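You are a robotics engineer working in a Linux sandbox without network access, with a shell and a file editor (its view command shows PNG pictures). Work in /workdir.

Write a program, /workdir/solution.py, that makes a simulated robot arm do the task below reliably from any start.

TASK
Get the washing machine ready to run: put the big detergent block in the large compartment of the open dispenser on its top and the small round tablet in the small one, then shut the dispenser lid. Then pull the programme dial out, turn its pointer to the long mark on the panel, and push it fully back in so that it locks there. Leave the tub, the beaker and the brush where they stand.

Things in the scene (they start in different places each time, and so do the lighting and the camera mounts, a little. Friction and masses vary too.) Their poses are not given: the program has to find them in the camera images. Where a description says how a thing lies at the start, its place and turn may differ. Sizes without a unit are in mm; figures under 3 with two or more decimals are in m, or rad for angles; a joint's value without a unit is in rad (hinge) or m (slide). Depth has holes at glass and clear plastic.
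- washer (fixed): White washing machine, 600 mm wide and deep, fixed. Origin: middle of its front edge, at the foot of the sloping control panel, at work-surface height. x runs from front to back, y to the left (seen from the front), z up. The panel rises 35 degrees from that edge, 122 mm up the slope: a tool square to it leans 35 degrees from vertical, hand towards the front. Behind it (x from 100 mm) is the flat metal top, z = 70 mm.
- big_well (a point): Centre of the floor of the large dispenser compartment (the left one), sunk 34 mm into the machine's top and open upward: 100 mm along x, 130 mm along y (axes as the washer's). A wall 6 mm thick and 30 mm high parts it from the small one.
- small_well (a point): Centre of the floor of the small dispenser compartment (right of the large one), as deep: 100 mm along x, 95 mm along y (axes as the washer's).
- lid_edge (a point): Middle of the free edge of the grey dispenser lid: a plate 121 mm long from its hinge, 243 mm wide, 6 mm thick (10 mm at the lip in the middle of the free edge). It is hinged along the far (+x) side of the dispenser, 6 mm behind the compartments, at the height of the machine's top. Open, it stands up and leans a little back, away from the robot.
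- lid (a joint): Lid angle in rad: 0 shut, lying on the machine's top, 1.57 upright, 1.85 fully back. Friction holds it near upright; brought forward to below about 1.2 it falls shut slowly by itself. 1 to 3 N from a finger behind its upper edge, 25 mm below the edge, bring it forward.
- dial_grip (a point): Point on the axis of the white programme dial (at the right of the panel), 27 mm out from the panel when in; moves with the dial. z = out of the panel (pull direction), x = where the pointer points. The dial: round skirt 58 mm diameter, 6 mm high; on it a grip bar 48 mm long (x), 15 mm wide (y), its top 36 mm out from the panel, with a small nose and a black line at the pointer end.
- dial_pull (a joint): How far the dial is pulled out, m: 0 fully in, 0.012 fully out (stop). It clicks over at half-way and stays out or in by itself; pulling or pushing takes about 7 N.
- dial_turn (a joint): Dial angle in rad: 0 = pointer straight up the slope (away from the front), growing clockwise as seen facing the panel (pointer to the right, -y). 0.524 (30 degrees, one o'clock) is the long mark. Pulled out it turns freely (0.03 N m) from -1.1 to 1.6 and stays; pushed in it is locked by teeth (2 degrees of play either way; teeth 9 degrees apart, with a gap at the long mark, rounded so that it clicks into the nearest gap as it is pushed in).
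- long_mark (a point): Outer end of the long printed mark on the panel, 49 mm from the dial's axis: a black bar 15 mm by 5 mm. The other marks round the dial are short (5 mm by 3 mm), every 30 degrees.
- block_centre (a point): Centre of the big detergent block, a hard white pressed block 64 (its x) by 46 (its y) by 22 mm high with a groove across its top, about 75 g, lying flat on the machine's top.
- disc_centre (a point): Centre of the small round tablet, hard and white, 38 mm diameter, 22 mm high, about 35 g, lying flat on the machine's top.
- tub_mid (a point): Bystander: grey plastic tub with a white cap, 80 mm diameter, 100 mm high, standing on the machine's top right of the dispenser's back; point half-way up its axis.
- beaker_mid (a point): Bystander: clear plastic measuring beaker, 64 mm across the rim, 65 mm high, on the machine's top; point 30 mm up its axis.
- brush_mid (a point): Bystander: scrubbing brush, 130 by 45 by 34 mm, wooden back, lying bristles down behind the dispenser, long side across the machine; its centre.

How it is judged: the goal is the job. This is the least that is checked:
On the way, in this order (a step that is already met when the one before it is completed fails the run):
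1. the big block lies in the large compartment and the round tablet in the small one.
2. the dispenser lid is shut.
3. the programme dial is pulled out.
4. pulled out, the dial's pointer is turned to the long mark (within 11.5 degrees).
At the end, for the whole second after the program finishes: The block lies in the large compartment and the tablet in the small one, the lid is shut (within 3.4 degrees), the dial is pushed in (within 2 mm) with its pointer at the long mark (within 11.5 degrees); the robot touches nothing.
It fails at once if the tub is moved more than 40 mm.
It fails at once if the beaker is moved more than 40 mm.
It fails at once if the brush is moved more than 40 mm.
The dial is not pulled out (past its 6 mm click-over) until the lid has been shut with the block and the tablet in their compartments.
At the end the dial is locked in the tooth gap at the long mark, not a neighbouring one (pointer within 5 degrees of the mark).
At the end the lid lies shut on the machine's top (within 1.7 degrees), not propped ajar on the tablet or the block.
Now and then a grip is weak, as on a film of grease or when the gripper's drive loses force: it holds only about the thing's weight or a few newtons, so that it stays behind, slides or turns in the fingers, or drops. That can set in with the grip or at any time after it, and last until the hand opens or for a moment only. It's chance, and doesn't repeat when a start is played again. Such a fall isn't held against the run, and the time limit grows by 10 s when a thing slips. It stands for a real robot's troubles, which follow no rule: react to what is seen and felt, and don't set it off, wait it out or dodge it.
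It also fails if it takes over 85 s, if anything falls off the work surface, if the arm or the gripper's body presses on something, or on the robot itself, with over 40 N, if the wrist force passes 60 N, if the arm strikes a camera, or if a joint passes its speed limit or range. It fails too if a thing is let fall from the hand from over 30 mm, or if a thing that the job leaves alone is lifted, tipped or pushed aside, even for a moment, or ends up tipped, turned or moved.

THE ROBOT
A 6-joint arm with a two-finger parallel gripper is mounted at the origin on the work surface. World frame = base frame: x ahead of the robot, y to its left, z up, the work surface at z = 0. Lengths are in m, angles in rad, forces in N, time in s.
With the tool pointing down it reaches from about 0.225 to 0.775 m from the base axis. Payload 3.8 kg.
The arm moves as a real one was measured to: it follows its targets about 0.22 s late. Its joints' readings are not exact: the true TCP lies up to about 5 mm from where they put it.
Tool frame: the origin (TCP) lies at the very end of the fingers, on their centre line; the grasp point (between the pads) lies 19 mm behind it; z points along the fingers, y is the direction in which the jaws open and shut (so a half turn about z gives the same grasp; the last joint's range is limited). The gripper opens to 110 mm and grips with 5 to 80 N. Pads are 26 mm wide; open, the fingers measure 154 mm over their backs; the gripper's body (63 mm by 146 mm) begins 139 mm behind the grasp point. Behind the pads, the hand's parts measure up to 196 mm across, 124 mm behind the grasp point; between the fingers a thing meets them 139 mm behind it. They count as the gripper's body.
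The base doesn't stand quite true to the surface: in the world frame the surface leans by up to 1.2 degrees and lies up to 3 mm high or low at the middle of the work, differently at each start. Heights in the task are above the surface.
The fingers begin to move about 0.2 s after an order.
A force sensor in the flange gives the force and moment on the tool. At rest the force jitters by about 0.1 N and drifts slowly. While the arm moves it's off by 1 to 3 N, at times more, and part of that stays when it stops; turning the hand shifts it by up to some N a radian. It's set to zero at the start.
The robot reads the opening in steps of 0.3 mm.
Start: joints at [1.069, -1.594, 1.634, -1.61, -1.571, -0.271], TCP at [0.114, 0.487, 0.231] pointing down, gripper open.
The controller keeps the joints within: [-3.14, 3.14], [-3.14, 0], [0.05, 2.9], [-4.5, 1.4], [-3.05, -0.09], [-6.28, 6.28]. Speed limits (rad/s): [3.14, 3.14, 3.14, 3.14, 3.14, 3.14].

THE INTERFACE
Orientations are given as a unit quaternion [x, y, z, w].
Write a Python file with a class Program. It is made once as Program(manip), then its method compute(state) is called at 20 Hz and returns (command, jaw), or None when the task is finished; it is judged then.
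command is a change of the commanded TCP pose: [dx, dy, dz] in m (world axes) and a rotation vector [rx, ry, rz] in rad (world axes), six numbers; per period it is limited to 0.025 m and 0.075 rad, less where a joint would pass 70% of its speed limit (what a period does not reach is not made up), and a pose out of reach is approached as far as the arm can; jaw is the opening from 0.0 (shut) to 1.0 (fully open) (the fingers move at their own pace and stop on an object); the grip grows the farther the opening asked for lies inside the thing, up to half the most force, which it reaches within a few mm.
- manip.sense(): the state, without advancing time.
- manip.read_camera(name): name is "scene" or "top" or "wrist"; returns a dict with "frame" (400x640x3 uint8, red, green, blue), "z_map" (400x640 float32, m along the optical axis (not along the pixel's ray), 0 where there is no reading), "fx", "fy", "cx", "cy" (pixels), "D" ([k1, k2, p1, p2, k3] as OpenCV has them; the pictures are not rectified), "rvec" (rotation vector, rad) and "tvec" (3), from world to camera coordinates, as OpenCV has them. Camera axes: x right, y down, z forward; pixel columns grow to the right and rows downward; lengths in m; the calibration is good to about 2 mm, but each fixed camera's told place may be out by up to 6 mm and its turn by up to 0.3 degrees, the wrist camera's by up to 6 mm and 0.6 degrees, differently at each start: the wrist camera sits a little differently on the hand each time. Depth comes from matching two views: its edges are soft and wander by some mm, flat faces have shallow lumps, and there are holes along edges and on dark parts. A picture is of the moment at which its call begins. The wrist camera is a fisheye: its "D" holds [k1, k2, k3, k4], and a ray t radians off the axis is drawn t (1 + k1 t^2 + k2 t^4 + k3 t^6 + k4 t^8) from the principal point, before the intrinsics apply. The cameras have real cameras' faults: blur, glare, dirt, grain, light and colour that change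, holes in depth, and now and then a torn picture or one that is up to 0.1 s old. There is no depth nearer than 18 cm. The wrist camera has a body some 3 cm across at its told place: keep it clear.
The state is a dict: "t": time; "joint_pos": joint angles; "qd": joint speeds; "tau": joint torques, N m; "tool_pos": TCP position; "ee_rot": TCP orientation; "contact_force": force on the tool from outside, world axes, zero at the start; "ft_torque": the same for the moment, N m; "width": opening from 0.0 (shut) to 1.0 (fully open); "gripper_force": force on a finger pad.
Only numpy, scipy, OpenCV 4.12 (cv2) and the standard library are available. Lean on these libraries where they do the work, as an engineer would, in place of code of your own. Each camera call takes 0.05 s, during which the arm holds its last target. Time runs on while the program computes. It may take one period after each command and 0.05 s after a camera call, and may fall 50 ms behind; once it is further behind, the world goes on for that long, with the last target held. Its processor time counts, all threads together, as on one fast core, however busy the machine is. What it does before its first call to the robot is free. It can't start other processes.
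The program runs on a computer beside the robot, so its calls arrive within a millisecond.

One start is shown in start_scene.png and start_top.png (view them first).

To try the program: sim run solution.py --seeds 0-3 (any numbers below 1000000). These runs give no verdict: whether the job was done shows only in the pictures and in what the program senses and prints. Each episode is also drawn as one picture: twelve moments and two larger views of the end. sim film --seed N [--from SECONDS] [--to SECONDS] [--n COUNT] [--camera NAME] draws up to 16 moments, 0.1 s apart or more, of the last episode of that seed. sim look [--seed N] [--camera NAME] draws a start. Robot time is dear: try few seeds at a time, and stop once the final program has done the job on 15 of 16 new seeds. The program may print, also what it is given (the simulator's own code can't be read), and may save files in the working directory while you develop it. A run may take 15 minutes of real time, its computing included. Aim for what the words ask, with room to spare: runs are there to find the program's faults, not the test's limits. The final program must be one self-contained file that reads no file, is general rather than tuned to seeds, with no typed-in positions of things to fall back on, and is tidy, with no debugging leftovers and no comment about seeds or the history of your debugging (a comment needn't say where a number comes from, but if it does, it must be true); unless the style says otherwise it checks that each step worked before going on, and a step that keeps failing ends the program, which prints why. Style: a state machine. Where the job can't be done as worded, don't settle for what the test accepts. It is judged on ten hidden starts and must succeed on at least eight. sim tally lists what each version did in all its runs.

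View /workdir/start_scene.png

View /workdir/start_top.png

```bash
cd /workdir; ls -la; sim --help; sim run --help; sim look --help; sim film --help; nproc; python3 -c "import cv2,scipy,numpy;print(cv2.__version__,scipy.__version__,numpy.__version__)"; python3 -c "import matplotlib"
```

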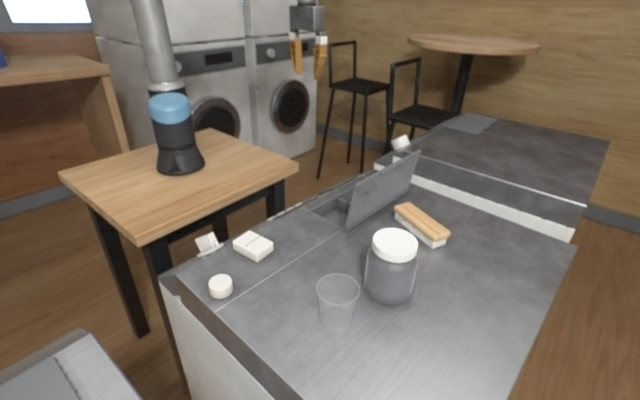

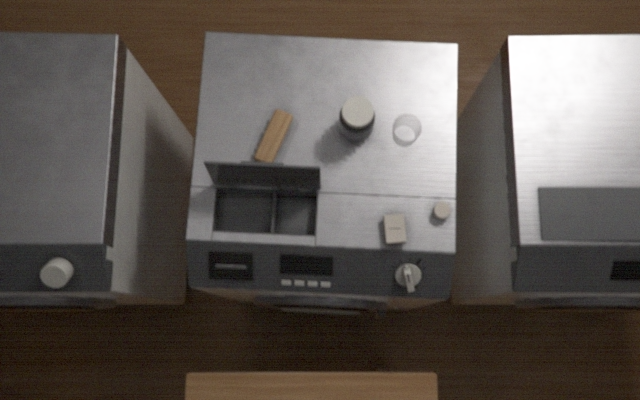

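```text
total 632
drwxr-xr-x  3 agent agent   4096 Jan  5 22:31 .
drwxr-xr-x 23 root  root    4096 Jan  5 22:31 ..
drwxr-xr-x  2 agent agent   4096 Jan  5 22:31 pics
-rw-r--r--  1 agent agent 279400 Jan  1  1970 start_scene.png
-rw-r--r--  1 agent agent 351087 Jan  1  1970 start_top.png
usage: sim [-h] {run,look,film,tally} ...

positional arguments:
  {run,look,film,tally}

options:
  -h, --help            show this help message and exit
usage: sim run [-h] [--seeds SEEDS] [--film] program

positional arguments:
  program

options:
  -h, --help     show this help message and exit
  --seeds SEEDS
  --film
usage: sim look [-h] [--seed SEED] [--camera CAMERA]

options:
  -h, --help       show this help message and exit
  --seed SEED
  --camera CAMERA
usage: sim film [-h] [--seed SEED] [--from START] [--to STOP] [--n N]
                [--camera CAMERA]

options:
  -h, --help       show this help message and exit
  --seed SEED
  --from START
  --to STOP
  --n N
  --camera CAMERA
4
4.12.0 1.16.1 2.3.5
Traceback (most recent call last):
  File "<string>", line 1, in <module>
    import matplotlib
ModuleNotFoundError: No module named 'matplotlib'
```

```bash
cd /workdir; for s in 1 2 3 4 5 6; do sim look --seed $s --camera top; done; sim look --seed 1 --camera wrist; sim look --seed 1; ls pics; sim tally
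```

```text
picture: /workdir/pics/look_1.png
picture: /workdir/pics/look_2.png
picture: /workdir/pics/look_3.png
picture: /workdir/pics/look_4.png
picture: /workdir/pics/look_5.png
picture: /workdir/pics/look_6.png
picture: /workdir/pics/look_7.png
picture: /workdir/pics/look_8.png
look_1.png
look_2.png
look_3.png
look_4.png
look_5.png
look_6.png
look_7.png
look_8.png
no runs yet
```

```bash
cd /workdir; python3 -c "
import cv2,numpy as np
I=[cv2.imread(f'pics/look_{i}.png') for i in range(1,9)]
print([i.shape for i in I])
cv2.imwrite('m.png',np.vstack([np.hstack(I[i:i+2]) for i in range(0,8,2)]))"
```

View /workdir/m.png

```text
[(400, 640, 3), (400, 640, 3), (400, 640, 3), (400, 640, 3), (400, 640, 3), (400, 640, 3), (400, 640, 3), (400, 640, 3)]
```

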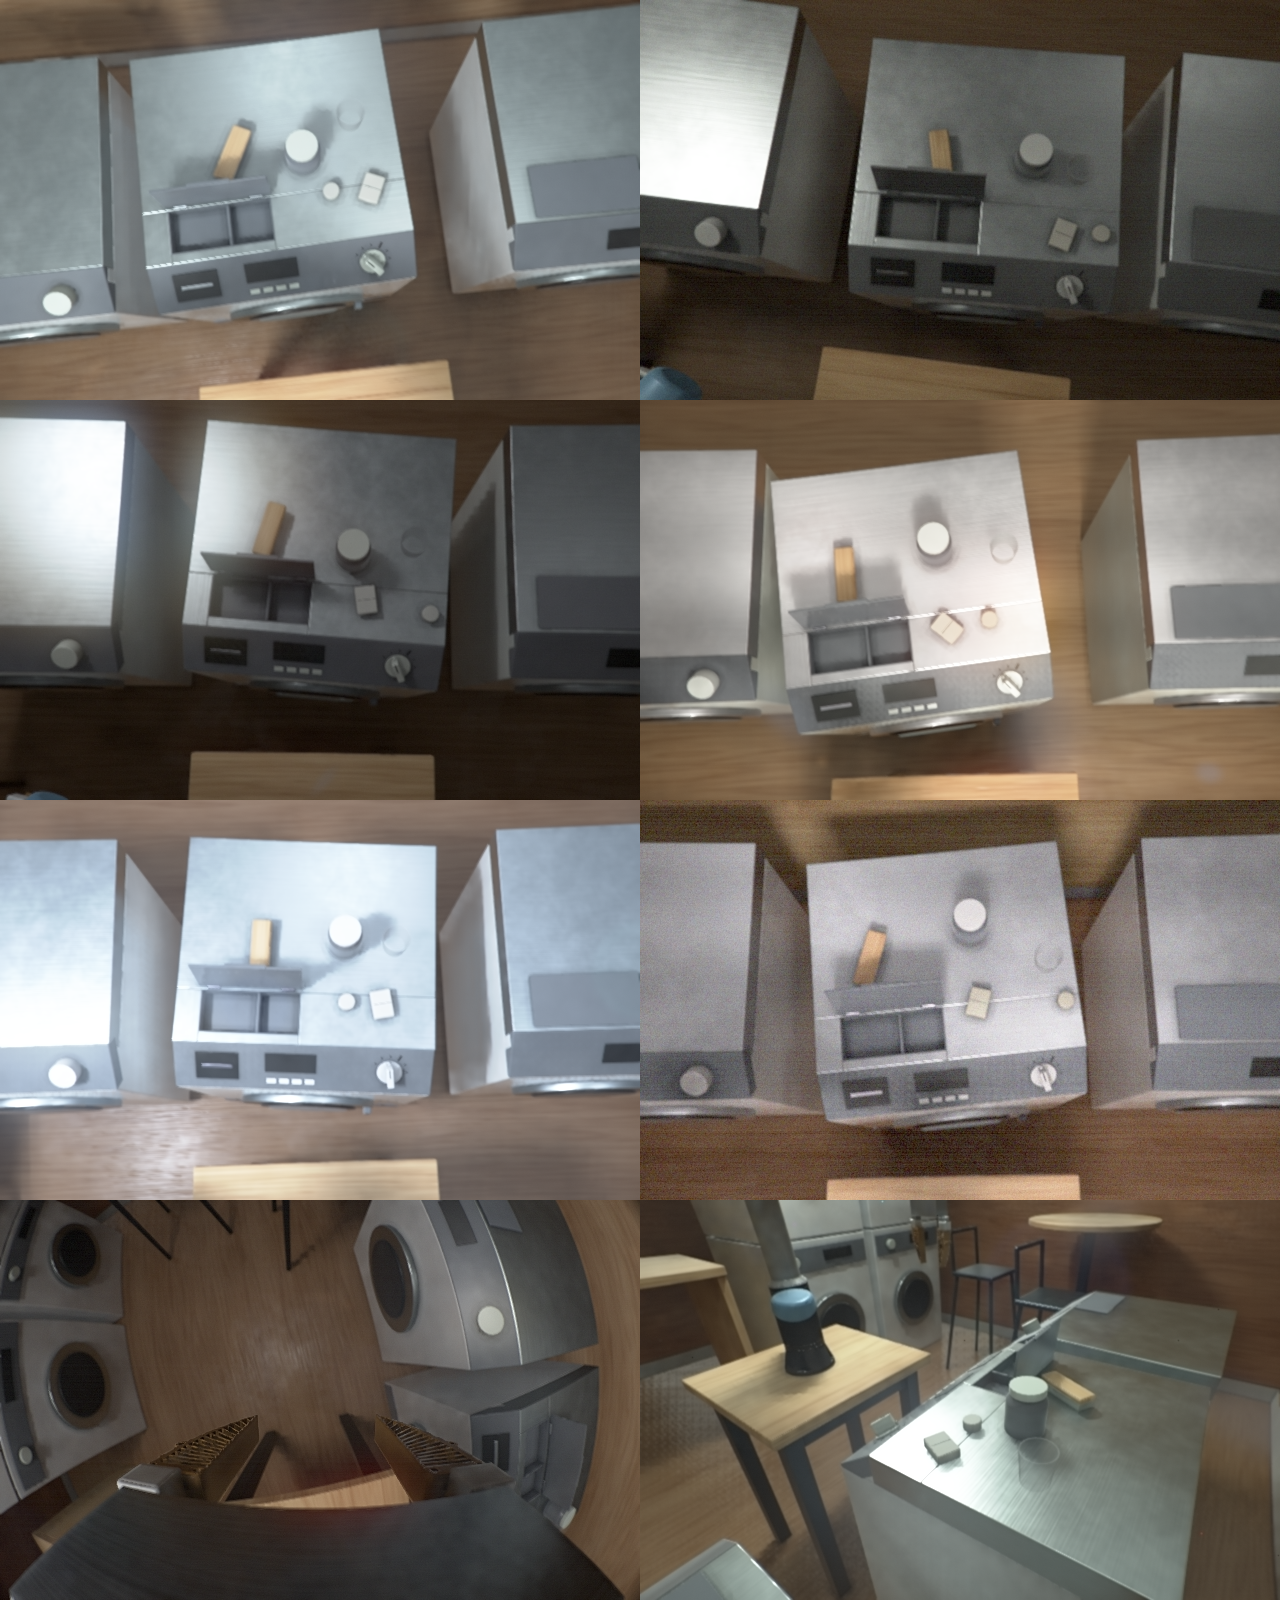

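```bash
cd /workdir; mkdir -p data; cat > probe0.py <<'E'
import numpy as np, pickle, os, glob
class Program:
    def __init__(s,m): s.m=m
    def compute(s,st):
        d={'st':st}
        for c in ['top','scene','wrist']: d[c]=[s.m.read_camera(c) for _ in range(3 if c=='top' else 1)]
        n=len(glob.glob('/workdir/data/start*.pkl'))
        pickle.dump(d,open(f'/workdir/data/start{n}_{os.getpid()}.pkl','wb'))
        print(st)
        for c in ['top','scene','wrist']: print(c,{k:v for k,v in d[c][0].items() if k not in('frame','z_map')})
        return None
E
time sim run probe0.py --seeds 1-6; ls data
```

```text
seed 1: ran (1.55 s)
  peaks (forces smoothed over 0.04 s; joint_speed as a share of its limit): {'wrist_N': 0.04, 'joint_speed': 0.0}
  printed:
    {'t': 0.0, 'joint_pos': array([ 1.068696, -1.594296,  1.6338  , -1.610304, -1.5708  , -0.271296]), 'qd': array([-0.0006925 ,  0.00012929, -0.00095743, -0.00029931,  0.00078305,
            0.00082942]), 'tau': array([-4.64906943e-01, -2.30081864e+01, -2.46016180e+01, -2.87475067e+00,
           -1.92817493e-02,  2.17120988e-02]), 'tool_pos': array([0.11437119, 0.48674268, 0.23110148]), 'ee_rot': array([-6.20982852e-01,  7.83824150e-01, -9.79544303e-07,  2.40555832e-06]), 'contact_force': array([0., 0., 0.]), 'ft_torque': array([0.01410505, 0.00940282, 0.00531494]), 'gripper_force': 0.0, 'width': 1.000180995475113}
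    top {'fx': 600.5, 'fy': 600.5, 'cx': 332.1, 'cy': 203.9, 'D': array([0.0734, 0.    , 0.    , 0.    , 0.    ]), 'rvec': array([ 2.01119321, -2.22623286,  0.22494725]), 'tvec': array([0.01524294, 0.62803862, 1.30447337])}
    scene {'fx': 354.7666666666667, 'fy': 354.7666666666667, 'cx': 319.5, 'cy': 199.5, 'D': array([-0.05,  0.06,  0.  ,  0.  ,  0.  ]), 'rvec': array([ 2.05095814,  0.65468373, -0.40532024]), 'tvec': array([-0.47194519, -0.1058735 ,  1.11726642])}
    wrist {'fx': 247.50400000000002, 'fy': 247.604, 'cx': 319.03200000000004, 'cy': 202.93200000000002, 'D': array([-0.02034, -0.0004 , -0.00025, -0.00034]), 'rvec': array([-2.92312763,  0.33891701,  0.03565477]), 'tvec': array([0.00145221, 0.46392057, 0.55596702])}
seed 2: ran (1.55 s)
  peaks (forces smoothed over 0.04 s; joint_speed as a share of its limit): {'wrist_N': 0.04, 'joint_speed': 0.0}
  printed:
    {'t': 0.0, 'joint_pos': array([ 1.068708, -1.594296,  1.6338  , -1.610304, -1.5708  , -0.271296]), 'qd': array([-0.00045643, -0.00026795,  0.00058068,  0.00033306,  0.00061671,
           -0.00068281]), 'tau': array([ 1.54684270e-01, -2.40108259e+01, -2.45400826e+01, -2.81931712e+00,
           -1.55513767e-02, -1.67491228e-02]), 'tool_pos': array([0.11436535, 0.48674405, 0.23110148]), 'ee_rot': array([-6.20987555e-01,  7.83820424e-01, -9.79529870e-07,  2.40556420e-06]), 'contact_force': array([0., 0., 0.]), 'ft_torque': array([-0.00021653,  0.00204916,  0.00154525]), 'gripper_force': 0.0, 'width': 1.000180995475113}
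    top {'fx': 600.5, 'fy': 600.5, 'cx': 332.1, 'cy': 203.9, 'D': array([0.0734, 0.    , 0.    , 0.    , 0.    ]), 'rvec': array([ 2.22086808, -1.96058461,  0.1991215 ]), 'tvec': array([-0.0897381 ,  0.60985215,  1.29856088])}
    scene {'fx': 354.7666666666667, 'fy': 354.7666666666667, 'cx': 319.5, 'cy': 199.5, 'D': array([-0.05,  0.06,  0.  ,  0.  ,  0.  ]), 'rvec': array([ 1.98257998,  0.66744768, -0.36232248]), 'tvec': array([-0.48055299, -0.06833394,  1.09574838])}
    wrist {'fx': 247.50400000000002, 'fy': 247.604, 'cx': 319.03200000000004, 'cy': 202.93200000000002, 'D': array([-0.02034, -0.0004 , -0.00025, -0.00034]), 'rvec': array([-2.92312759,  0.33891689,  0.03565474]), 'tvec': array([0.00144982, 0.46392533, 0.5559651 ])}
seed 3: ran (1.55 s)
  peaks (forces smoothed over 0.04 s; joint_speed as a share of its limit): {'wrist_N': 0.03, 'joint_speed': 0.0}
  printed:
    {'t': 0.0, 'joint_pos': array([ 1.068696, -1.594296,  1.6338  , -1.610304, -1.5708  , -0.271296]), 'qd': array([-4.19043699e-04,  3.90752530e-04,  4.21348939e-04, -8.42721545e-05,
            4.43482563e-04, -2.81159204e-04]), 'tau': array([ 5.76455670e-01, -2.40708332e+01, -2.45398504e+01, -2.79143199e+00,
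            4.34456589e-02, -3.35950284e-03]), 'tool_pos': array([0.11437119, 0.48674268, 0.23110148]), 'ee_rot': array([-6.20982852e-01,  7.83824150e-01, -9.79544303e-07,  2.40555832e-06]), 'contact_force': array([0., 0., 0.]), 'ft_torque': array([-0.01110412,  0.00173921,  0.00846495]), 'gripper_force': 0.0, 'width': 1.000180995475113}
    top {'fx': 600.5, 'fy': 600.5, 'cx': 332.1, 'cy': 203.9, 'D': array([0.0734, 0.    , 0.    , 0.    , 0.    ]), 'rvec': array([ 2.13041628, -2.10065185,  0.19553248]), 'tvec': array([-0.05462186,  0.59845958,  1.33574697])}
    scene {'fx': 354.7666666666667, 'fy': 354.7666666666667, 'cx': 319.5, 'cy': 199.5, 'D': array([-0.05,  0.06,  0.  ,  0.  ,  0.  ]), 'rvec': array([ 1.99395365,  0.69881627, -0.38428436]), 'tvec': array([-0.45600908, -0.08421533,  1.11521175])}
    wrist {'fx': 247.50400000000002, 'fy': 247.604, 'cx': 319.03200000000004, 'cy': 202.93200000000002, 'D': array([-0.02034, -0.0004 , -0.00025, -0.00034]), 'rvec': array([-2.92312748,  0.33891702,  0.03565471]), 'tvec': array([0.00145247, 0.46392132, 0.55596845])}
seed 4: ran (1.55 s)
  peaks (forces smoothed over 0.04 s; joint_speed as a share of its limit): {'wrist_N': 0.02, 'joint_speed': 0.0}
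  printed:
    {'t': 0.0, 'joint_pos': array([ 1.068696, -1.594296,  1.6338  , -1.610304, -1.5708  , -0.271296]), 'qd': array([-0.00021881,  0.00035106, -0.00037079, -0.00076856, -0.00033957,
            0.00028768]), 'tau': array([-3.43065897e-01, -2.30557323e+01, -2.46206497e+01, -2.86934156e+00,
           -4.94916021e-02, -1.27717515e-02]), 'tool_pos': array([0.11437119, 0.48674268, 0.23110148]), 'ee_rot': array([-6.20982852e-01,  7.83824150e-01, -9.79544303e-07,  2.40555832e-06]), 'contact_force': array([0., 0., 0.]), 'ft_torque': array([ 0.00196979, -0.00368415,  0.01724003]), 'gripper_force': 0.0, 'width': 1.000180995475113}
    top {'fx': 600.5, 'fy': 600.5, 'cx': 332.1, 'cy': 203.9, 'D': array([0.0734, 0.    , 0.    , 0.    , 0.    ]), 'rvec': array([ 2.0854788 , -2.14862456,  0.21150319]), 'tvec': array([-0.0304706 ,  0.64204518,  1.32833884])}
    scene {'fx': 354.7666666666667, 'fy': 354.7666666666667, 'cx': 319.5, 'cy': 199.5, 'D': array([-0.05,  0.06,  0.  ,  0.  ,  0.  ]), 'rvec': array([ 1.93139757,  0.73776457, -0.45051054]), 'tvec': array([-0.41087773, -0.05257912,  1.16691377])}
    wrist {'fx': 247.50400000000002, 'fy': 247.604, 'cx': 319.03200000000004, 'cy': 202.93200000000002, 'D': array([-0.02034, -0.0004 , -0.00025, -0.00034]), 'rvec': array([-2.92312766,  0.3389173 ,  0.03565454]), 'tvec': array([0.00145218, 0.46391929, 0.55596653])}
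seed 5: ran (1.55 s)
  peaks (forces smoothed over 0.04 s; joint_speed as a share of its limit): {'wrist_N': 0.02, 'joint_speed': 0.0}
  printed:
    {'t': 0.0, 'joint_pos': array([ 1.068696, -1.594296,  1.6338  , -1.610304, -1.5708  , -0.271308]), 'qd': array([ 4.31271271e-04,  1.18764501e-03,  2.89404851e-05, -1.47099021e-03,
            5.38772213e-04, -1.40100004e-04]), 'tau': array([ 5.24897629e-02, -2.41152351e+01, -2.45636380e+01, -2.79641877e+00,
           -5.56275991e-02,  1.07921662e-02]), 'tool_pos': array([0.11437119, 0.48674268, 0.23110148]), 'ee_rot': array([-6.20987555e-01,  7.83820424e-01, -9.79558737e-07,  2.40555244e-06]), 'contact_force': array([0., 0., 0.]), 'ft_torque': array([-0.01659165, -0.00583546, -0.0014155 ]), 'gripper_force': 0.0, 'width': 1.000180995475113}
    top {'fx': 600.5, 'fy': 600.5, 'cx': 332.1, 'cy': 203.9, 'D': array([0.0734, 0.    , 0.    , 0.    , 0.    ]), 'rvec': array([ 2.07182677, -2.14559602,  0.19814762]), 'tvec': array([-0.02964397,  0.61822527,  1.33349665])}
    scene {'fx': 354.7666666666667, 'fy': 354.7666666666667, 'cx': 319.5, 'cy': 199.5, 'D': array([-0.05,  0.06,  0.  ,  0.  ,  0.  ]), 'rvec': array([ 1.96582811,  0.69925709, -0.40913512]), 'tvec': array([-0.45652893, -0.07431238,  1.14457294])}
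    wrist {'fx': 247.50400000000002, 'fy': 247.604, 'cx': 319.03200000000004, 'cy': 202.93200000000002, 'D': array([-0.02034, -0.0004 , -0.00025, -0.00034]), 'rvec': array([-2.92312793,  0.33891654,  0.03565447]), 'tvec': array([0.00145065, 0.46392518, 0.55596696])}
seed 6: ran (1.55 s)
  peaks (forces smoothed over 0.04 s; joint_speed as a share of its limit): {'wrist_N': 0.03, 'joint_speed': 0.0}
  printed:
    {'t': 0.0, 'joint_pos': array([ 1.068696, -1.594296,  1.6338  , -1.610304, -1.5708  , -0.271296]), 'qd': array([-9.00328096e-05,  5.98224690e-04, -5.54672098e-05, -1.96974330e-04,
           -6.56057250e-05,  7.15194113e-04]), 'tau': array([-3.98745768e-01, -2.32707118e+01, -2.45993716e+01, -2.83439763e+00,
           -2.10306971e-02,  1.04631228e-02]), 'tool_pos': array([0.11437119, 0.48674268, 0.23110148]), 'ee_rot': array([-6.20982852e-01,  7.83824150e-01, -9.79544303e-07,  2.40555832e-06]), 'contact_force': array([0., 0., 0.]), 'ft_torque': array([ 0.00205216, -0.01110339,  0.0076562 ]), 'gripper_force': 0.0, 'width': 1.000180995475113}
    top {'fx': 600.5, 'fy': 600.5, 'cx': 332.1, 'cy': 203.9, 'D': array([0.0734, 0.    , 0.    , 0.    , 0.    ]), 'rvec': array([ 2.0961543 , -2.12473099,  0.2317579 ]), 'tvec': array([-0.04112   ,  0.63923477,  1.29713939])}
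    scene {'fx': 354.7666666666667, 'fy': 354.7666666666667, 'cx': 319.5, 'cy': 199.5, 'D': array([-0.05,  0.06,  0.  ,  0.  ,  0.  ]), 'rvec': array([ 1.98610719,  0.74409951, -0.42299729]), 'tvec': array([-0.42531734, -0.09959523,  1.15118487])}
    wrist {'fx': 247.50400000000002, 'fy': 247.604, 'cx': 319.03200000000004, 'cy': 202.93200000000002, 'D': array([-0.02034, -0.0004 , -0.00025, -0.00034]), 'rvec': array([-2.92312767,  0.33891671,  0.03565469]), 'tvec': array([0.00145222, 0.46392048, 0.55596737])}
6 run
start0_1357.pkl
start1_1359.pkl
start2_1358.pkl
start3_1363.pkl
start4_2447.pkl
start5_2445.pkl

real	0m7.209s
user	0m0.016s
sys	0m0.012s
```

```bash
cd /workdir; cat > u.py <<'E'
import numpy as np, cv2, pickle, glob
from scipy.spatial.transform import Rotation as Rot
def K(c): return np.array([[c['fx'],0,c['cx']],[0,c['fy'],c['cy']],[0,0,1.]])
def cloud(c):
    u,v=np.meshgrid(np.arange(640.),np.arange(400.)); p=np.stack([u,v],-1).reshape(-1,1,2)
    n=(cv2.fisheye.undistortPoints(p,K(c),c['D']) if len(c['D'])==4 else cv2.undistortPoints(p,K(c),c['D'])).reshape(400,640,2)
    z=c['z_map'].astype(float).copy(); z[z==0]=np.nan
    P=np.dstack([n*z[...,None],z]); R=cv2.Rodrigues(c['rvec'])[0]
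    return (P-c['tvec'])@R
def proj(c,P):
    sh=P.shape[:-1]; P=P.reshape(-1,1,3).astype(float)
    f=cv2.fisheye.projectPoints if len(c['D'])==4 else cv2.projectPoints
    return f(P,c['rvec'],c['tvec'],K(c),c['D'])[0].reshape(*sh,2).astype(np.float32)
def col(z,a,b):
    im=cv2.applyColorMap(np.uint8(np.clip(np.nan_to_num((z-a)/(b-a)),0,1)*255),cv2.COLORMAP_TURBO); im[np.isnan(z)]=0; return im
E
python3 -c "
from u import *
o=[]
for f in sorted(glob.glob('data/start*'))[:4]:
    d=pickle.load(open(f,'rb')); P=cloud(d['top'][0]); o.append(cv2.resize(col(P[:340,120:520,2],-0.01,0.13),None,fx=2,fy=2,interpolation=0))
    for n in ['top','scene','wrist']:
        c=d[n][0];R=cv2.Rodrigues(c['rvec'])[0]; p=-R.T@c['tvec'];print(n,p)
    T=Rot.from_quat(d['st']['ee_rot']).as_matrix(); print(T.T@(p-d['st']['tool_pos']),'\n',(T.T@R.T).round(3),T.round(2))
cv2.imwrite('m.png',np.vstack([np.hstack(o[:2]),np.hstack(o[2:])]))
"
```

View /workdir/m.png

```text
top [ 0.32574626 -0.06860631  1.39836172]
scene [ 0.96696953 -0.52213627  0.4781306 ]
wrist [0.12845678 0.55039989 0.45264204]
[-0.065192   0.0008424 -0.2215404] 
 [[ 0.     0.98   0.199]
 [-1.    -0.     0.001]
 [ 0.001 -0.199  0.98 ]] [[-0.23 -0.97  0.  ]
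 [-0.97  0.23  0.  ]
 [-0.   -0.   -1.  ]]
top [ 0.3312118  -0.06093221  1.42546251]
scene [ 0.97603695 -0.51846534  0.48711323]
wrist [0.12845351 0.55039736 0.45264607]
[-0.06518877  0.00085179 -0.22154443] 
 [[ 0.     0.98   0.199]
 [-1.    -0.     0.001]
 [ 0.001 -0.199  0.98 ]] [[-0.23 -0.97  0.  ]
 [-0.97  0.23  0.  ]
 [-0.   -0.   -1.  ]]
top [ 0.35606688 -0.01899382  1.40327163]
scene [ 0.98836695 -0.52041661  0.48427578]
wrist [0.12845352 0.55039623 0.4526449 ]
[-0.06518768  0.00085152 -0.22154325] 
 [[ 0.     0.98   0.199]
 [-1.    -0.     0.001]
 [ 0.001 -0.199  0.98 ]] [[-0.23 -0.97  0.  ]
 [-0.97  0.23  0.  ]
 [-0.   -0.   -1.  ]]
top [ 0.36631005 -0.04467291  1.42879523]
scene [ 1.01481293 -0.52332745  0.47911992]
wrist [0.12845326 0.55039487 0.45264471]
[-0.0651863   0.00085146 -0.22154307] 
 [[ 0.     0.98   0.199]
 [-1.    -0.     0.001]
 [ 0.001 -0.199  0.98 ]] [[-0.23 -0.97  0.  ]
 [-0.97  0.23  0.  ]
 [-0.   -0.   -1.  ]]
```

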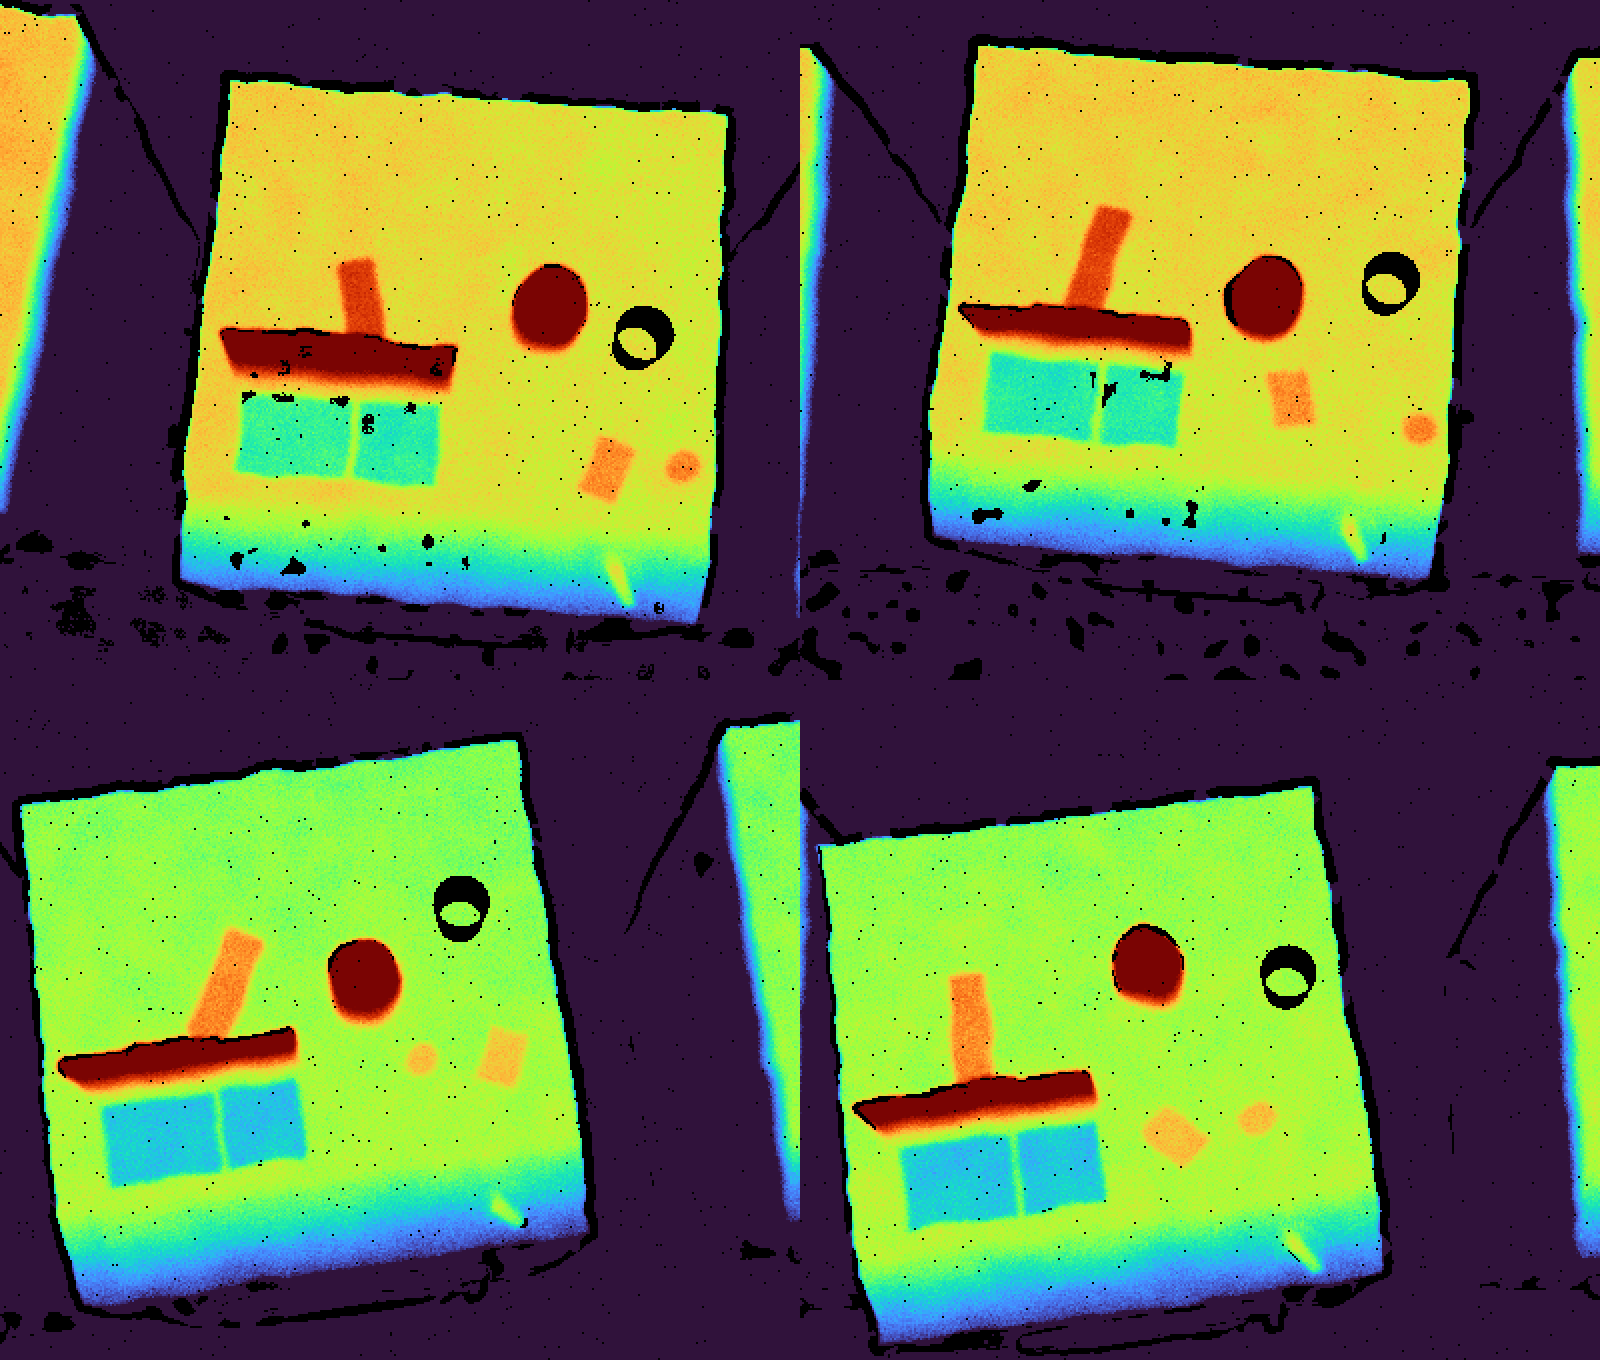

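```bash
cd /workdir; cat >> u.py <<'E'
def plane(p,tols=(0.01,0.005,0.004)):
    q=p
    for t in tols:
        c=q.mean(0); n=np.linalg.eigh(np.cov((q-c).T))[1][:,0]; n*=np.sign(n[2]); q=p[abs((p-c)@n)<t]
    return c,n
def washer(P):
    m=((P[...,2]>-0.02)&(P[...,2]<0.25)).astype(np.uint8)
    m=cv2.morphologyEx(m,cv2.MORPH_OPEN,np.ones((3,3)))
    n,l,s,c=cv2.connectedComponentsWithStats(m,connectivity=4)
    k=min([i for i in range(1,n) if s[i,4]>20000],key=lambda i:abs(np.median(P[l==i][:,1])))
    p=P[l==k]; z=np.median(p[:,2]); c,ez=plane(p[abs(p[:,2]-z)<0.012])
    h=(p-c)@ez; pp=p[(h<-0.042)&(h>-0.066)|(h<-0.008)&(h>-0.024)]
    c2,n2=plane(pp,(0.02,0.01,0.005,0.004,0.004))
    ey=np.cross(n2,ez); ang=np.degrees(np.arcsin(np.linalg.norm(ey))); ey/=np.linalg.norm(ey); ex=np.cross(ey,ez)
    R=np.c_[ex,ey,ez]; o=c-ez*0.07; l2=(c2-o)@R; o=o+ex*(l2[0]-l2[2]/np.tan(np.radians(35)))
    y=((p[abs(h)<0.005]-o)@R)[:,1]; a,b=np.percentile(y,[1,99]); o=o+ey*(a+b)/2
    print('o',o.round(4),'yaw',np.degrees(np.arctan2(ex[1],ex[0])).round(2),'n',ez.round(4),ang,b-a)
    return R,o
E
python3 -c "
from u import *
o_=[]
for f in sorted(glob.glob('data/start*')):
    d=pickle.load(open(f,'rb')); c=d['top'][0]; P=cloud(c); R,o=washer(P); washer(cloud(d['top'][2]))
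    L=(P-o)@R
    X,Y=np.meshgrid(np.arange(0.5,-0.02,-0.001),np.arange(0.32,-0.32,-0.001),indexing='ij')
    uv=proj(c,np.dstack([X,Y,np.minimum(0.07,X*0.7)])@R.T+o)
    im=cv2.remap(np.mean([k['frame'][...,::-1] for k in d['top']],0),uv,None,cv2.INTER_CUBIC); im=np.uint8(np.clip(im*220/np.percentile(im,99),0,255)); o_.append(im)
    w=L[(abs(L[...,2]-0.036)<0.012)&(L[...,0]>0.1)&(L[...,0]<0.4)&(abs(L[...,1])<0.28)]
    print(' well',np.percentile(w,[1,50,99],axis=0).T.round(4).tolist())
    w=L[(L[...,2]>0.115)&(L[...,1]>0.0)&(abs(L[...,1])<0.28)&(L[...,0]>0.1)]
    print(' lid',np.percentile(w,[1,50,99],axis=0).T.round(4).tolist(), np.polyfit(w[:,2]-0.07,w[:,0],1))
    a=np.radians(35); S=L@np.array([[np.cos(a),0,-np.sin(a)],[0,1,0],[np.sin(a),0,np.cos(a)]])
    w=S[(S[...,2]>0.02)&(S[...,0]>0)&(S[...,0]<0.12)&(abs(S[...,1])<0.28)]; print(' dial',w.mean(0).round(4),len(w))
cv2.imwrite('m.png',np.vstack([np.hstack(o_[:3]),np.hstack(o_[3:])]))
"
```

View /workdir/m.png

```text
o [ 0.5414 -0.1429  0.0016] yaw 27.44 n [-0.0058 -0.0143  0.9999] 4.717932808142104 0.6582625209642955
o [ 0.5987 -0.1029  0.0024] yaw 24.15 n [-0.0051 -0.0145  0.9999] 2.8153402818003617 0.648346444354839
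 well [[0.1013, 0.1408, 0.2104], [0.0726, 0.205, 0.2783], [0.0293, 0.0376, 0.0469]]
 lid [[0.1404, 0.1959, 0.2567], [0.0461, 0.1541, 0.2625], [0.1159, 0.1569, 0.1887]] [0.18180565 0.18036998]
 dial [ 0.049  -0.005   0.0483] 9580
o [ 5.012e-01 -5.040e-02  2.000e-04] yaw 6.57 n [-0.0186 -0.0016  0.9998] 5.6640399612557 0.6088926322537466
o [ 0.4447 -0.0032 -0.0008] yaw -2.95 n [-0.0183 -0.0018  0.9998] 6.988007506814346 0.5750010572043811
 well [[0.1007, 0.1362, 0.1895], [0.0456, 0.1812, 0.2684], [0.029, 0.0375, 0.0469]]
 lid [[0.164, 0.1877, 0.2184], [0.028, 0.1386, 0.2592], [0.1159, 0.1579, 0.1898]] [0.07525319 0.1822492 ]
 dial [ 0.051  -0.0139  0.0391] 9216
o [ 0.4856  0.0192 -0.0073] yaw 13.22 n [ 0.015  -0.0028  0.9999] 6.977909008408367 0.6166930742656885
o [ 0.5979 -0.0146 -0.0093] yaw 29.64 n [ 0.0134 -0.0026  0.9999] 4.984650178518233 0.6680095374422516
 well [[0.1078, 0.1619, 0.2185], [0.0477, 0.1646, 0.2666], [0.0301, 0.0377, 0.0471]]
 lid [[0.1951, 0.2198, 0.2496], [0.0265, 0.1502, 0.2619], [0.1158, 0.1604, 0.1919]] [0.07211847 0.21344844]
 dial [ 0.0495 -0.0842  0.0345] 6013
o [ 0.4087  0.065  -0.0062] yaw 6.63 n [0.0112 0.0016 0.9999] 7.697259346023879 0.5802424550795485
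o [ 0.4176  0.057  -0.0062] yaw 8.39 n [0.0115 0.0015 0.9999] 7.578660633476308 0.5798311340240724
 well [[0.1131, 0.1601, 0.2049], [0.0182, 0.1356, 0.2384], [0.0285, 0.0374, 0.0473]]
 lid [[0.2158, 0.2239, 0.2563], [0.0073, 0.1227, 0.2458], [0.116, 0.1581, 0.1893]] [0.12182251 0.21478146]
 dial [ 0.0487 -0.1952  0.0331] 301
o [ 0.4685 -0.0632  0.0037] yaw 16.18 n [1.000e-02 3.000e-04 9.999e-01] 6.163025249807477 0.6131142368125808
o [ 0.4516 -0.0081  0.0041] yaw 4.87 n [ 1.100e-02 -2.000e-04  9.999e-01] 7.188709473977392 0.5766996973042962
 well [[0.1039, 0.1586, 0.214], [0.0443, 0.1615, 0.2678], [0.0294, 0.0374, 0.0474]]
 lid [[0.1949, 0.2248, 0.2609], [0.0248, 0.1376, 0.2584], [0.116, 0.1563, 0.188]] [0.1842662  0.20902511]
 dial [ 0.05   -0.0743  0.0347] 6609
o [ 0.5695 -0.0718 -0.0067] yaw 21.23 n [-0.0019 -0.0158  0.9999] 4.691371375743931 0.6577665617402046
o [ 0.5797 -0.0812 -0.0071] yaw 24.63 n [-0.0023 -0.0167  0.9999] 4.416690296006787 0.6631482759085288
 well [[0.1007, 0.1317, 0.1989], [0.0736, 0.2161, 0.2783], [0.0284, 0.0369, 0.0471]]
 lid [[0.1181, 0.1737, 0.2287], [0.0464, 0.1552, 0.2621], [0.1157, 0.1561, 0.1914]] [0.09776962 0.16470927]
 dial [0.0474 0.0042 0.0501] 9606
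```

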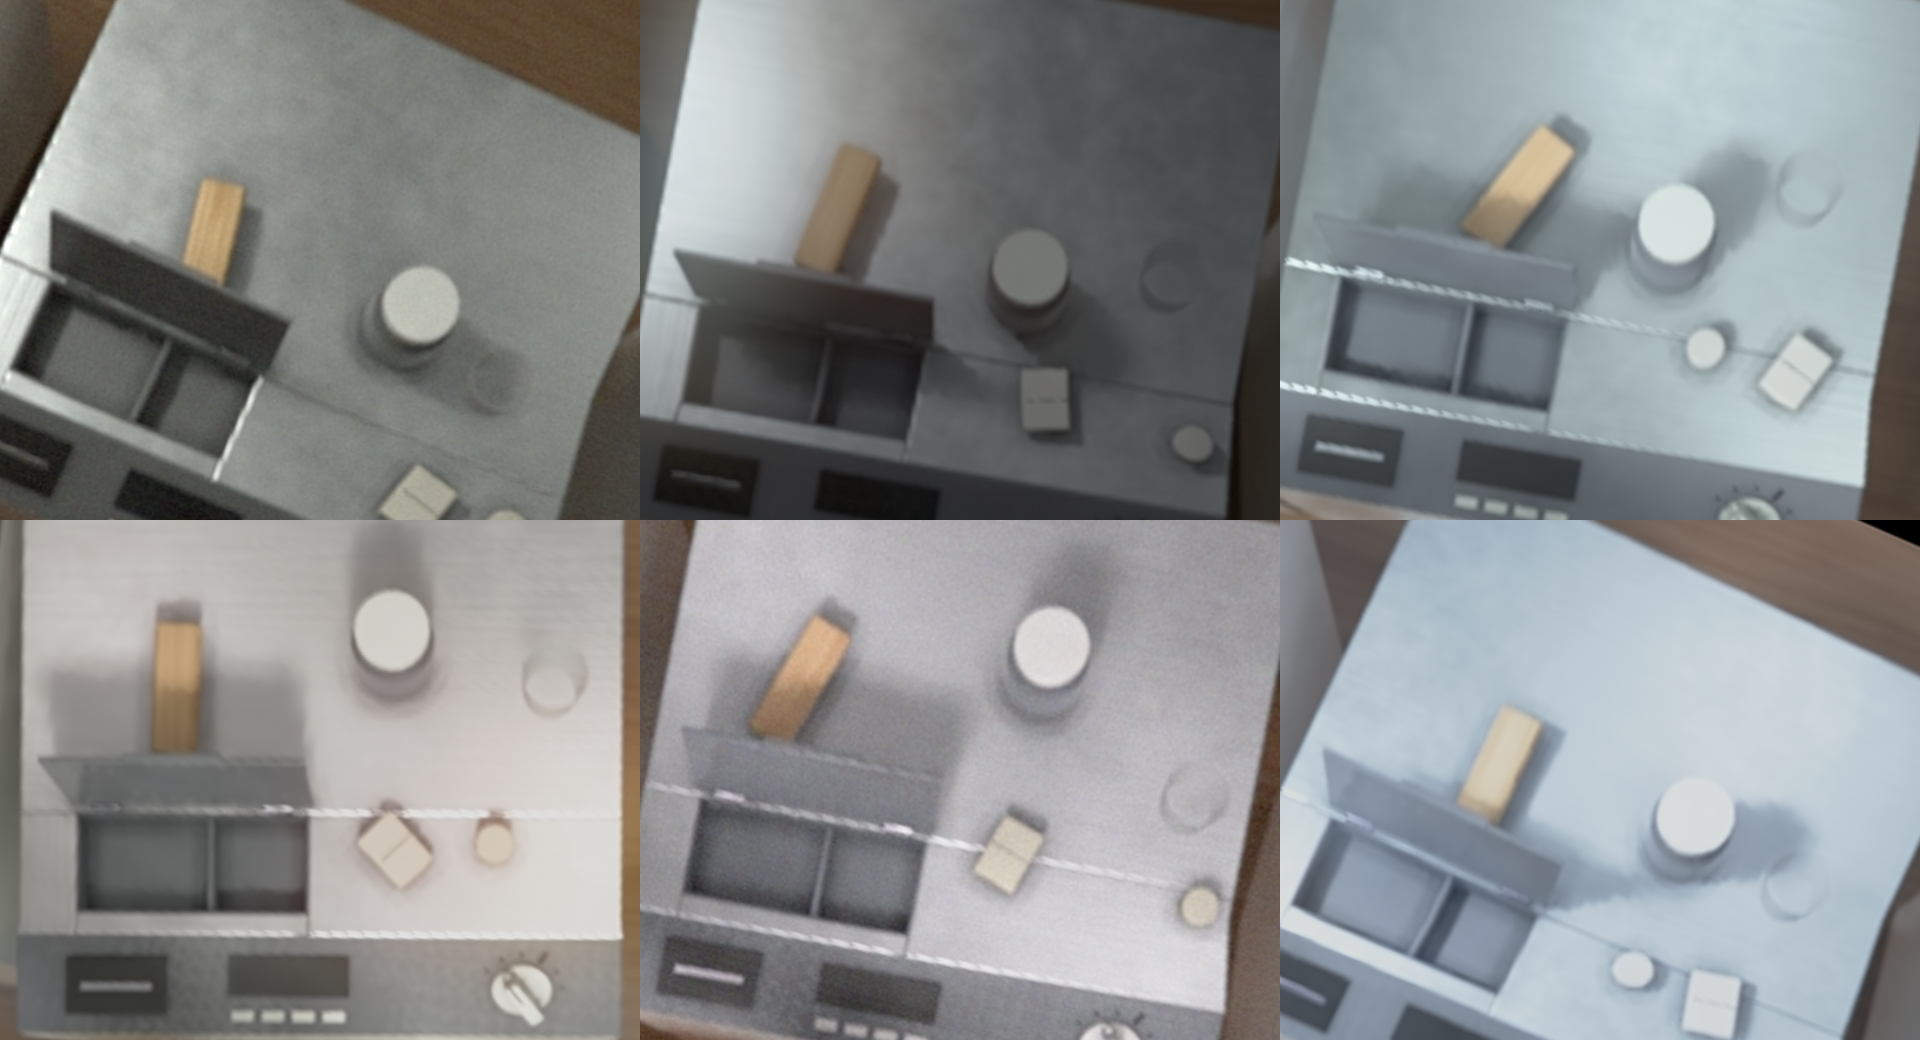

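```bash
cd /workdir; python3 - <<'E'
s=open('u.py').read()
s=s.replace("""pp=p[(h<-0.042)&(h>-0.066)|(h<-0.008)&(h>-0.024)]
""","""(cx,cy),_,a=cv2.minAreaRect(np.float32(p[:,:2])); a=np.radians((a+45)%90-45); x=(p[:,:2]-[cx,cy])@[np.cos(a),np.sin(a)]+0.3; pp=p[(x>0.012)&(x<0.088)&(abs(h+0.07-0.7*x)<0.012)]
""").replace("(0.02,0.01,0.005,0.004,0.004)","(0.005,0.004,0.004,0.004)")
open('u.py','w').write(s)
E
python3 -c "
from u import *
o_=[]
for f in sorted(glob.glob('data/start*')):
    d=pickle.load(open(f,'rb')); c=d['top'][0]; P=cloud(c); R,o=washer(P); washer(cloud(d['top'][2]))
    L=(P-o)@R
    X,Y=np.meshgrid(np.arange(0.5,-0.02,-0.001),np.arange(0.32,-0.32,-0.001),indexing='ij')
    uv=proj(c,np.dstack([X,Y,np.minimum(0.07,X*0.7)])@R.T+o)
    im=cv2.remap(np.mean([k['frame'][...,::-1] for k in d['top']],0),uv,None,cv2.INTER_CUBIC); im=np.uint8(np.clip(im*220/np.percentile(im,99),0,255)); o_.append(im)
    w=L[(abs(L[...,2]-0.036)<0.017)&(L[...,0]>0.1)&(L[...,0]<0.4)&(abs(L[...,1])<0.28)]
    print(' well',np.percentile(w,[1,50,99],axis=0).T.round(4).tolist())
    w=L[(L[...,2]>0.115)&(L[...,1]>0.0)&(abs(L[...,1])<0.28)&(L[...,0]>0.1)]
    print(' lid',np.percentile(w,[1,50,99],axis=0).T.round(4).tolist(), np.polyfit(w[:,2]-0.07,w[:,0],1))
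    a=np.radians(35); S=L@np.array([[np.cos(a),0,-np.sin(a)],[0,1,0],[np.sin(a),0,np.cos(a)]])
    w=S[(S[...,2]>0.02)&(S[...,0]>0)&(S[...,0]<0.12)&(abs(S[...,1])<0.28)]; print(' dial',w.mean(0).round(4),len(w))
cv2.imwrite('m.png',np.vstack([np.hstack(o_[:3]),np.hstack(o_[3:])]))
"
```

View /workdir/m.png

```text
o [ 0.4088 -0.0553  0.002 ] yaw 2.72 n [-0.0058 -0.0143  0.9999] 34.449171500594666 0.5738049620940159
o [ 0.408  -0.0574  0.0021] yaw 3.02 n [-0.0051 -0.0145  0.9999] 34.34957474577078 0.5747078875297502
 well [[0.1233, 0.1695, 0.2156], [0.0163, 0.1324, 0.2406], [0.0296, 0.038, 0.052]]
 lid [[0.229, 0.2397, 0.2717], [0.0097, 0.128, 0.2483], [0.1159, 0.1569, 0.1887]] [0.18178032 0.22556246]
 dial [ 0.0601 -0.1965  0.0314] 179
o [ 0.434   0.0017 -0.001 ] yaw -3.69 n [-0.0186 -0.0016  0.9998] 34.010073315319055 0.5742173770830424
o [ 0.4333  0.0045 -0.001 ] yaw -4.23 n [-0.0183 -0.0018  0.9998] 34.354953482311814 0.5749074627895678
 well [[0.121, 0.1674, 0.2138], [0.0182, 0.137, 0.2419], [0.0293, 0.038, 0.0521]]
 lid [[0.224, 0.2297, 0.2591], [0.0097, 0.1232, 0.2452], [0.1159, 0.1579, 0.1898]] [0.06163083 0.22613919]
 dial [ 0.0584 -0.1947  0.0319] 186
o [ 0.438   0.0709 -0.0064] yaw 2.69 n [ 0.015  -0.0028  0.9999] 34.951691965044716 0.5797351995527604
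o [ 0.437   0.0708 -0.0069] yaw 2.69 n [ 0.0134 -0.0026  0.9999] 35.1206929041243 0.5799033506027595
 well [[0.1283, 0.1749, 0.2189], [0.0192, 0.136, 0.2395], [0.0301, 0.038, 0.0522]]
 lid [[0.2274, 0.2325, 0.2589], [0.0089, 0.1344, 0.2484], [0.1158, 0.1604, 0.1919]] [0.08263394 0.22679149]
 dial [ 0.0584 -0.1978  0.0311] 154
o [ 0.393   0.0696 -0.0061] yaw 5.54 n [0.0112 0.0016 0.9999] 35.12802088150157 0.5804434848645665
o [ 0.3942  0.0647 -0.0059] yaw 6.46 n [0.0115 0.0015 0.9999] 35.454611915904415 0.5784984905642276
 well [[0.1238, 0.1729, 0.2179], [0.0139, 0.1308, 0.236], [0.0287, 0.0377, 0.0519]]
 lid [[0.228, 0.2366, 0.269], [0.0054, 0.1211, 0.2438], [0.116, 0.1581, 0.1893]] [0.1224288  0.22750169]
 dial [ 0.0649 -0.2066  0.0303] 160
o [ 0.4178 -0.0119  0.0042] yaw 5.0 n [1.000e-02 3.000e-04 9.999e-01] 34.84159320835475 0.5766517104533686
o [ 0.4192 -0.0154  0.0044] yaw 5.64 n [ 1.100e-02 -2.000e-04  9.999e-01] 34.60260529145298 0.5765950794220825
 well [[0.1223, 0.1708, 0.2159], [0.017, 0.1307, 0.2386], [0.0296, 0.0377, 0.0523]]
 lid [[0.2282, 0.2385, 0.269], [0.0081, 0.1234, 0.2458], [0.116, 0.1563, 0.188]] [0.18951754 0.22353186]
 dial [ 0.0588 -0.1994  0.0309] 167
o [ 0.4284  0.0258 -0.0054] yaw -4.13 n [-0.0019 -0.0158  0.9999] 34.58383557801119 0.5769951811175734
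o [ 0.4277  0.0225 -0.0057] yaw -3.69 n [-0.0023 -0.0167  0.9999] 34.62983327703857 0.577913796224645
 well [[0.1245, 0.1712, 0.2153], [0.0166, 0.1329, 0.2408], [0.0288, 0.0378, 0.0523]]
 lid [[0.2286, 0.2364, 0.266], [0.0086, 0.1277, 0.2453], [0.1157, 0.1561, 0.1914]] [0.11996189 0.22731437]
 dial [ 0.0607 -0.1995  0.0311] 153
```

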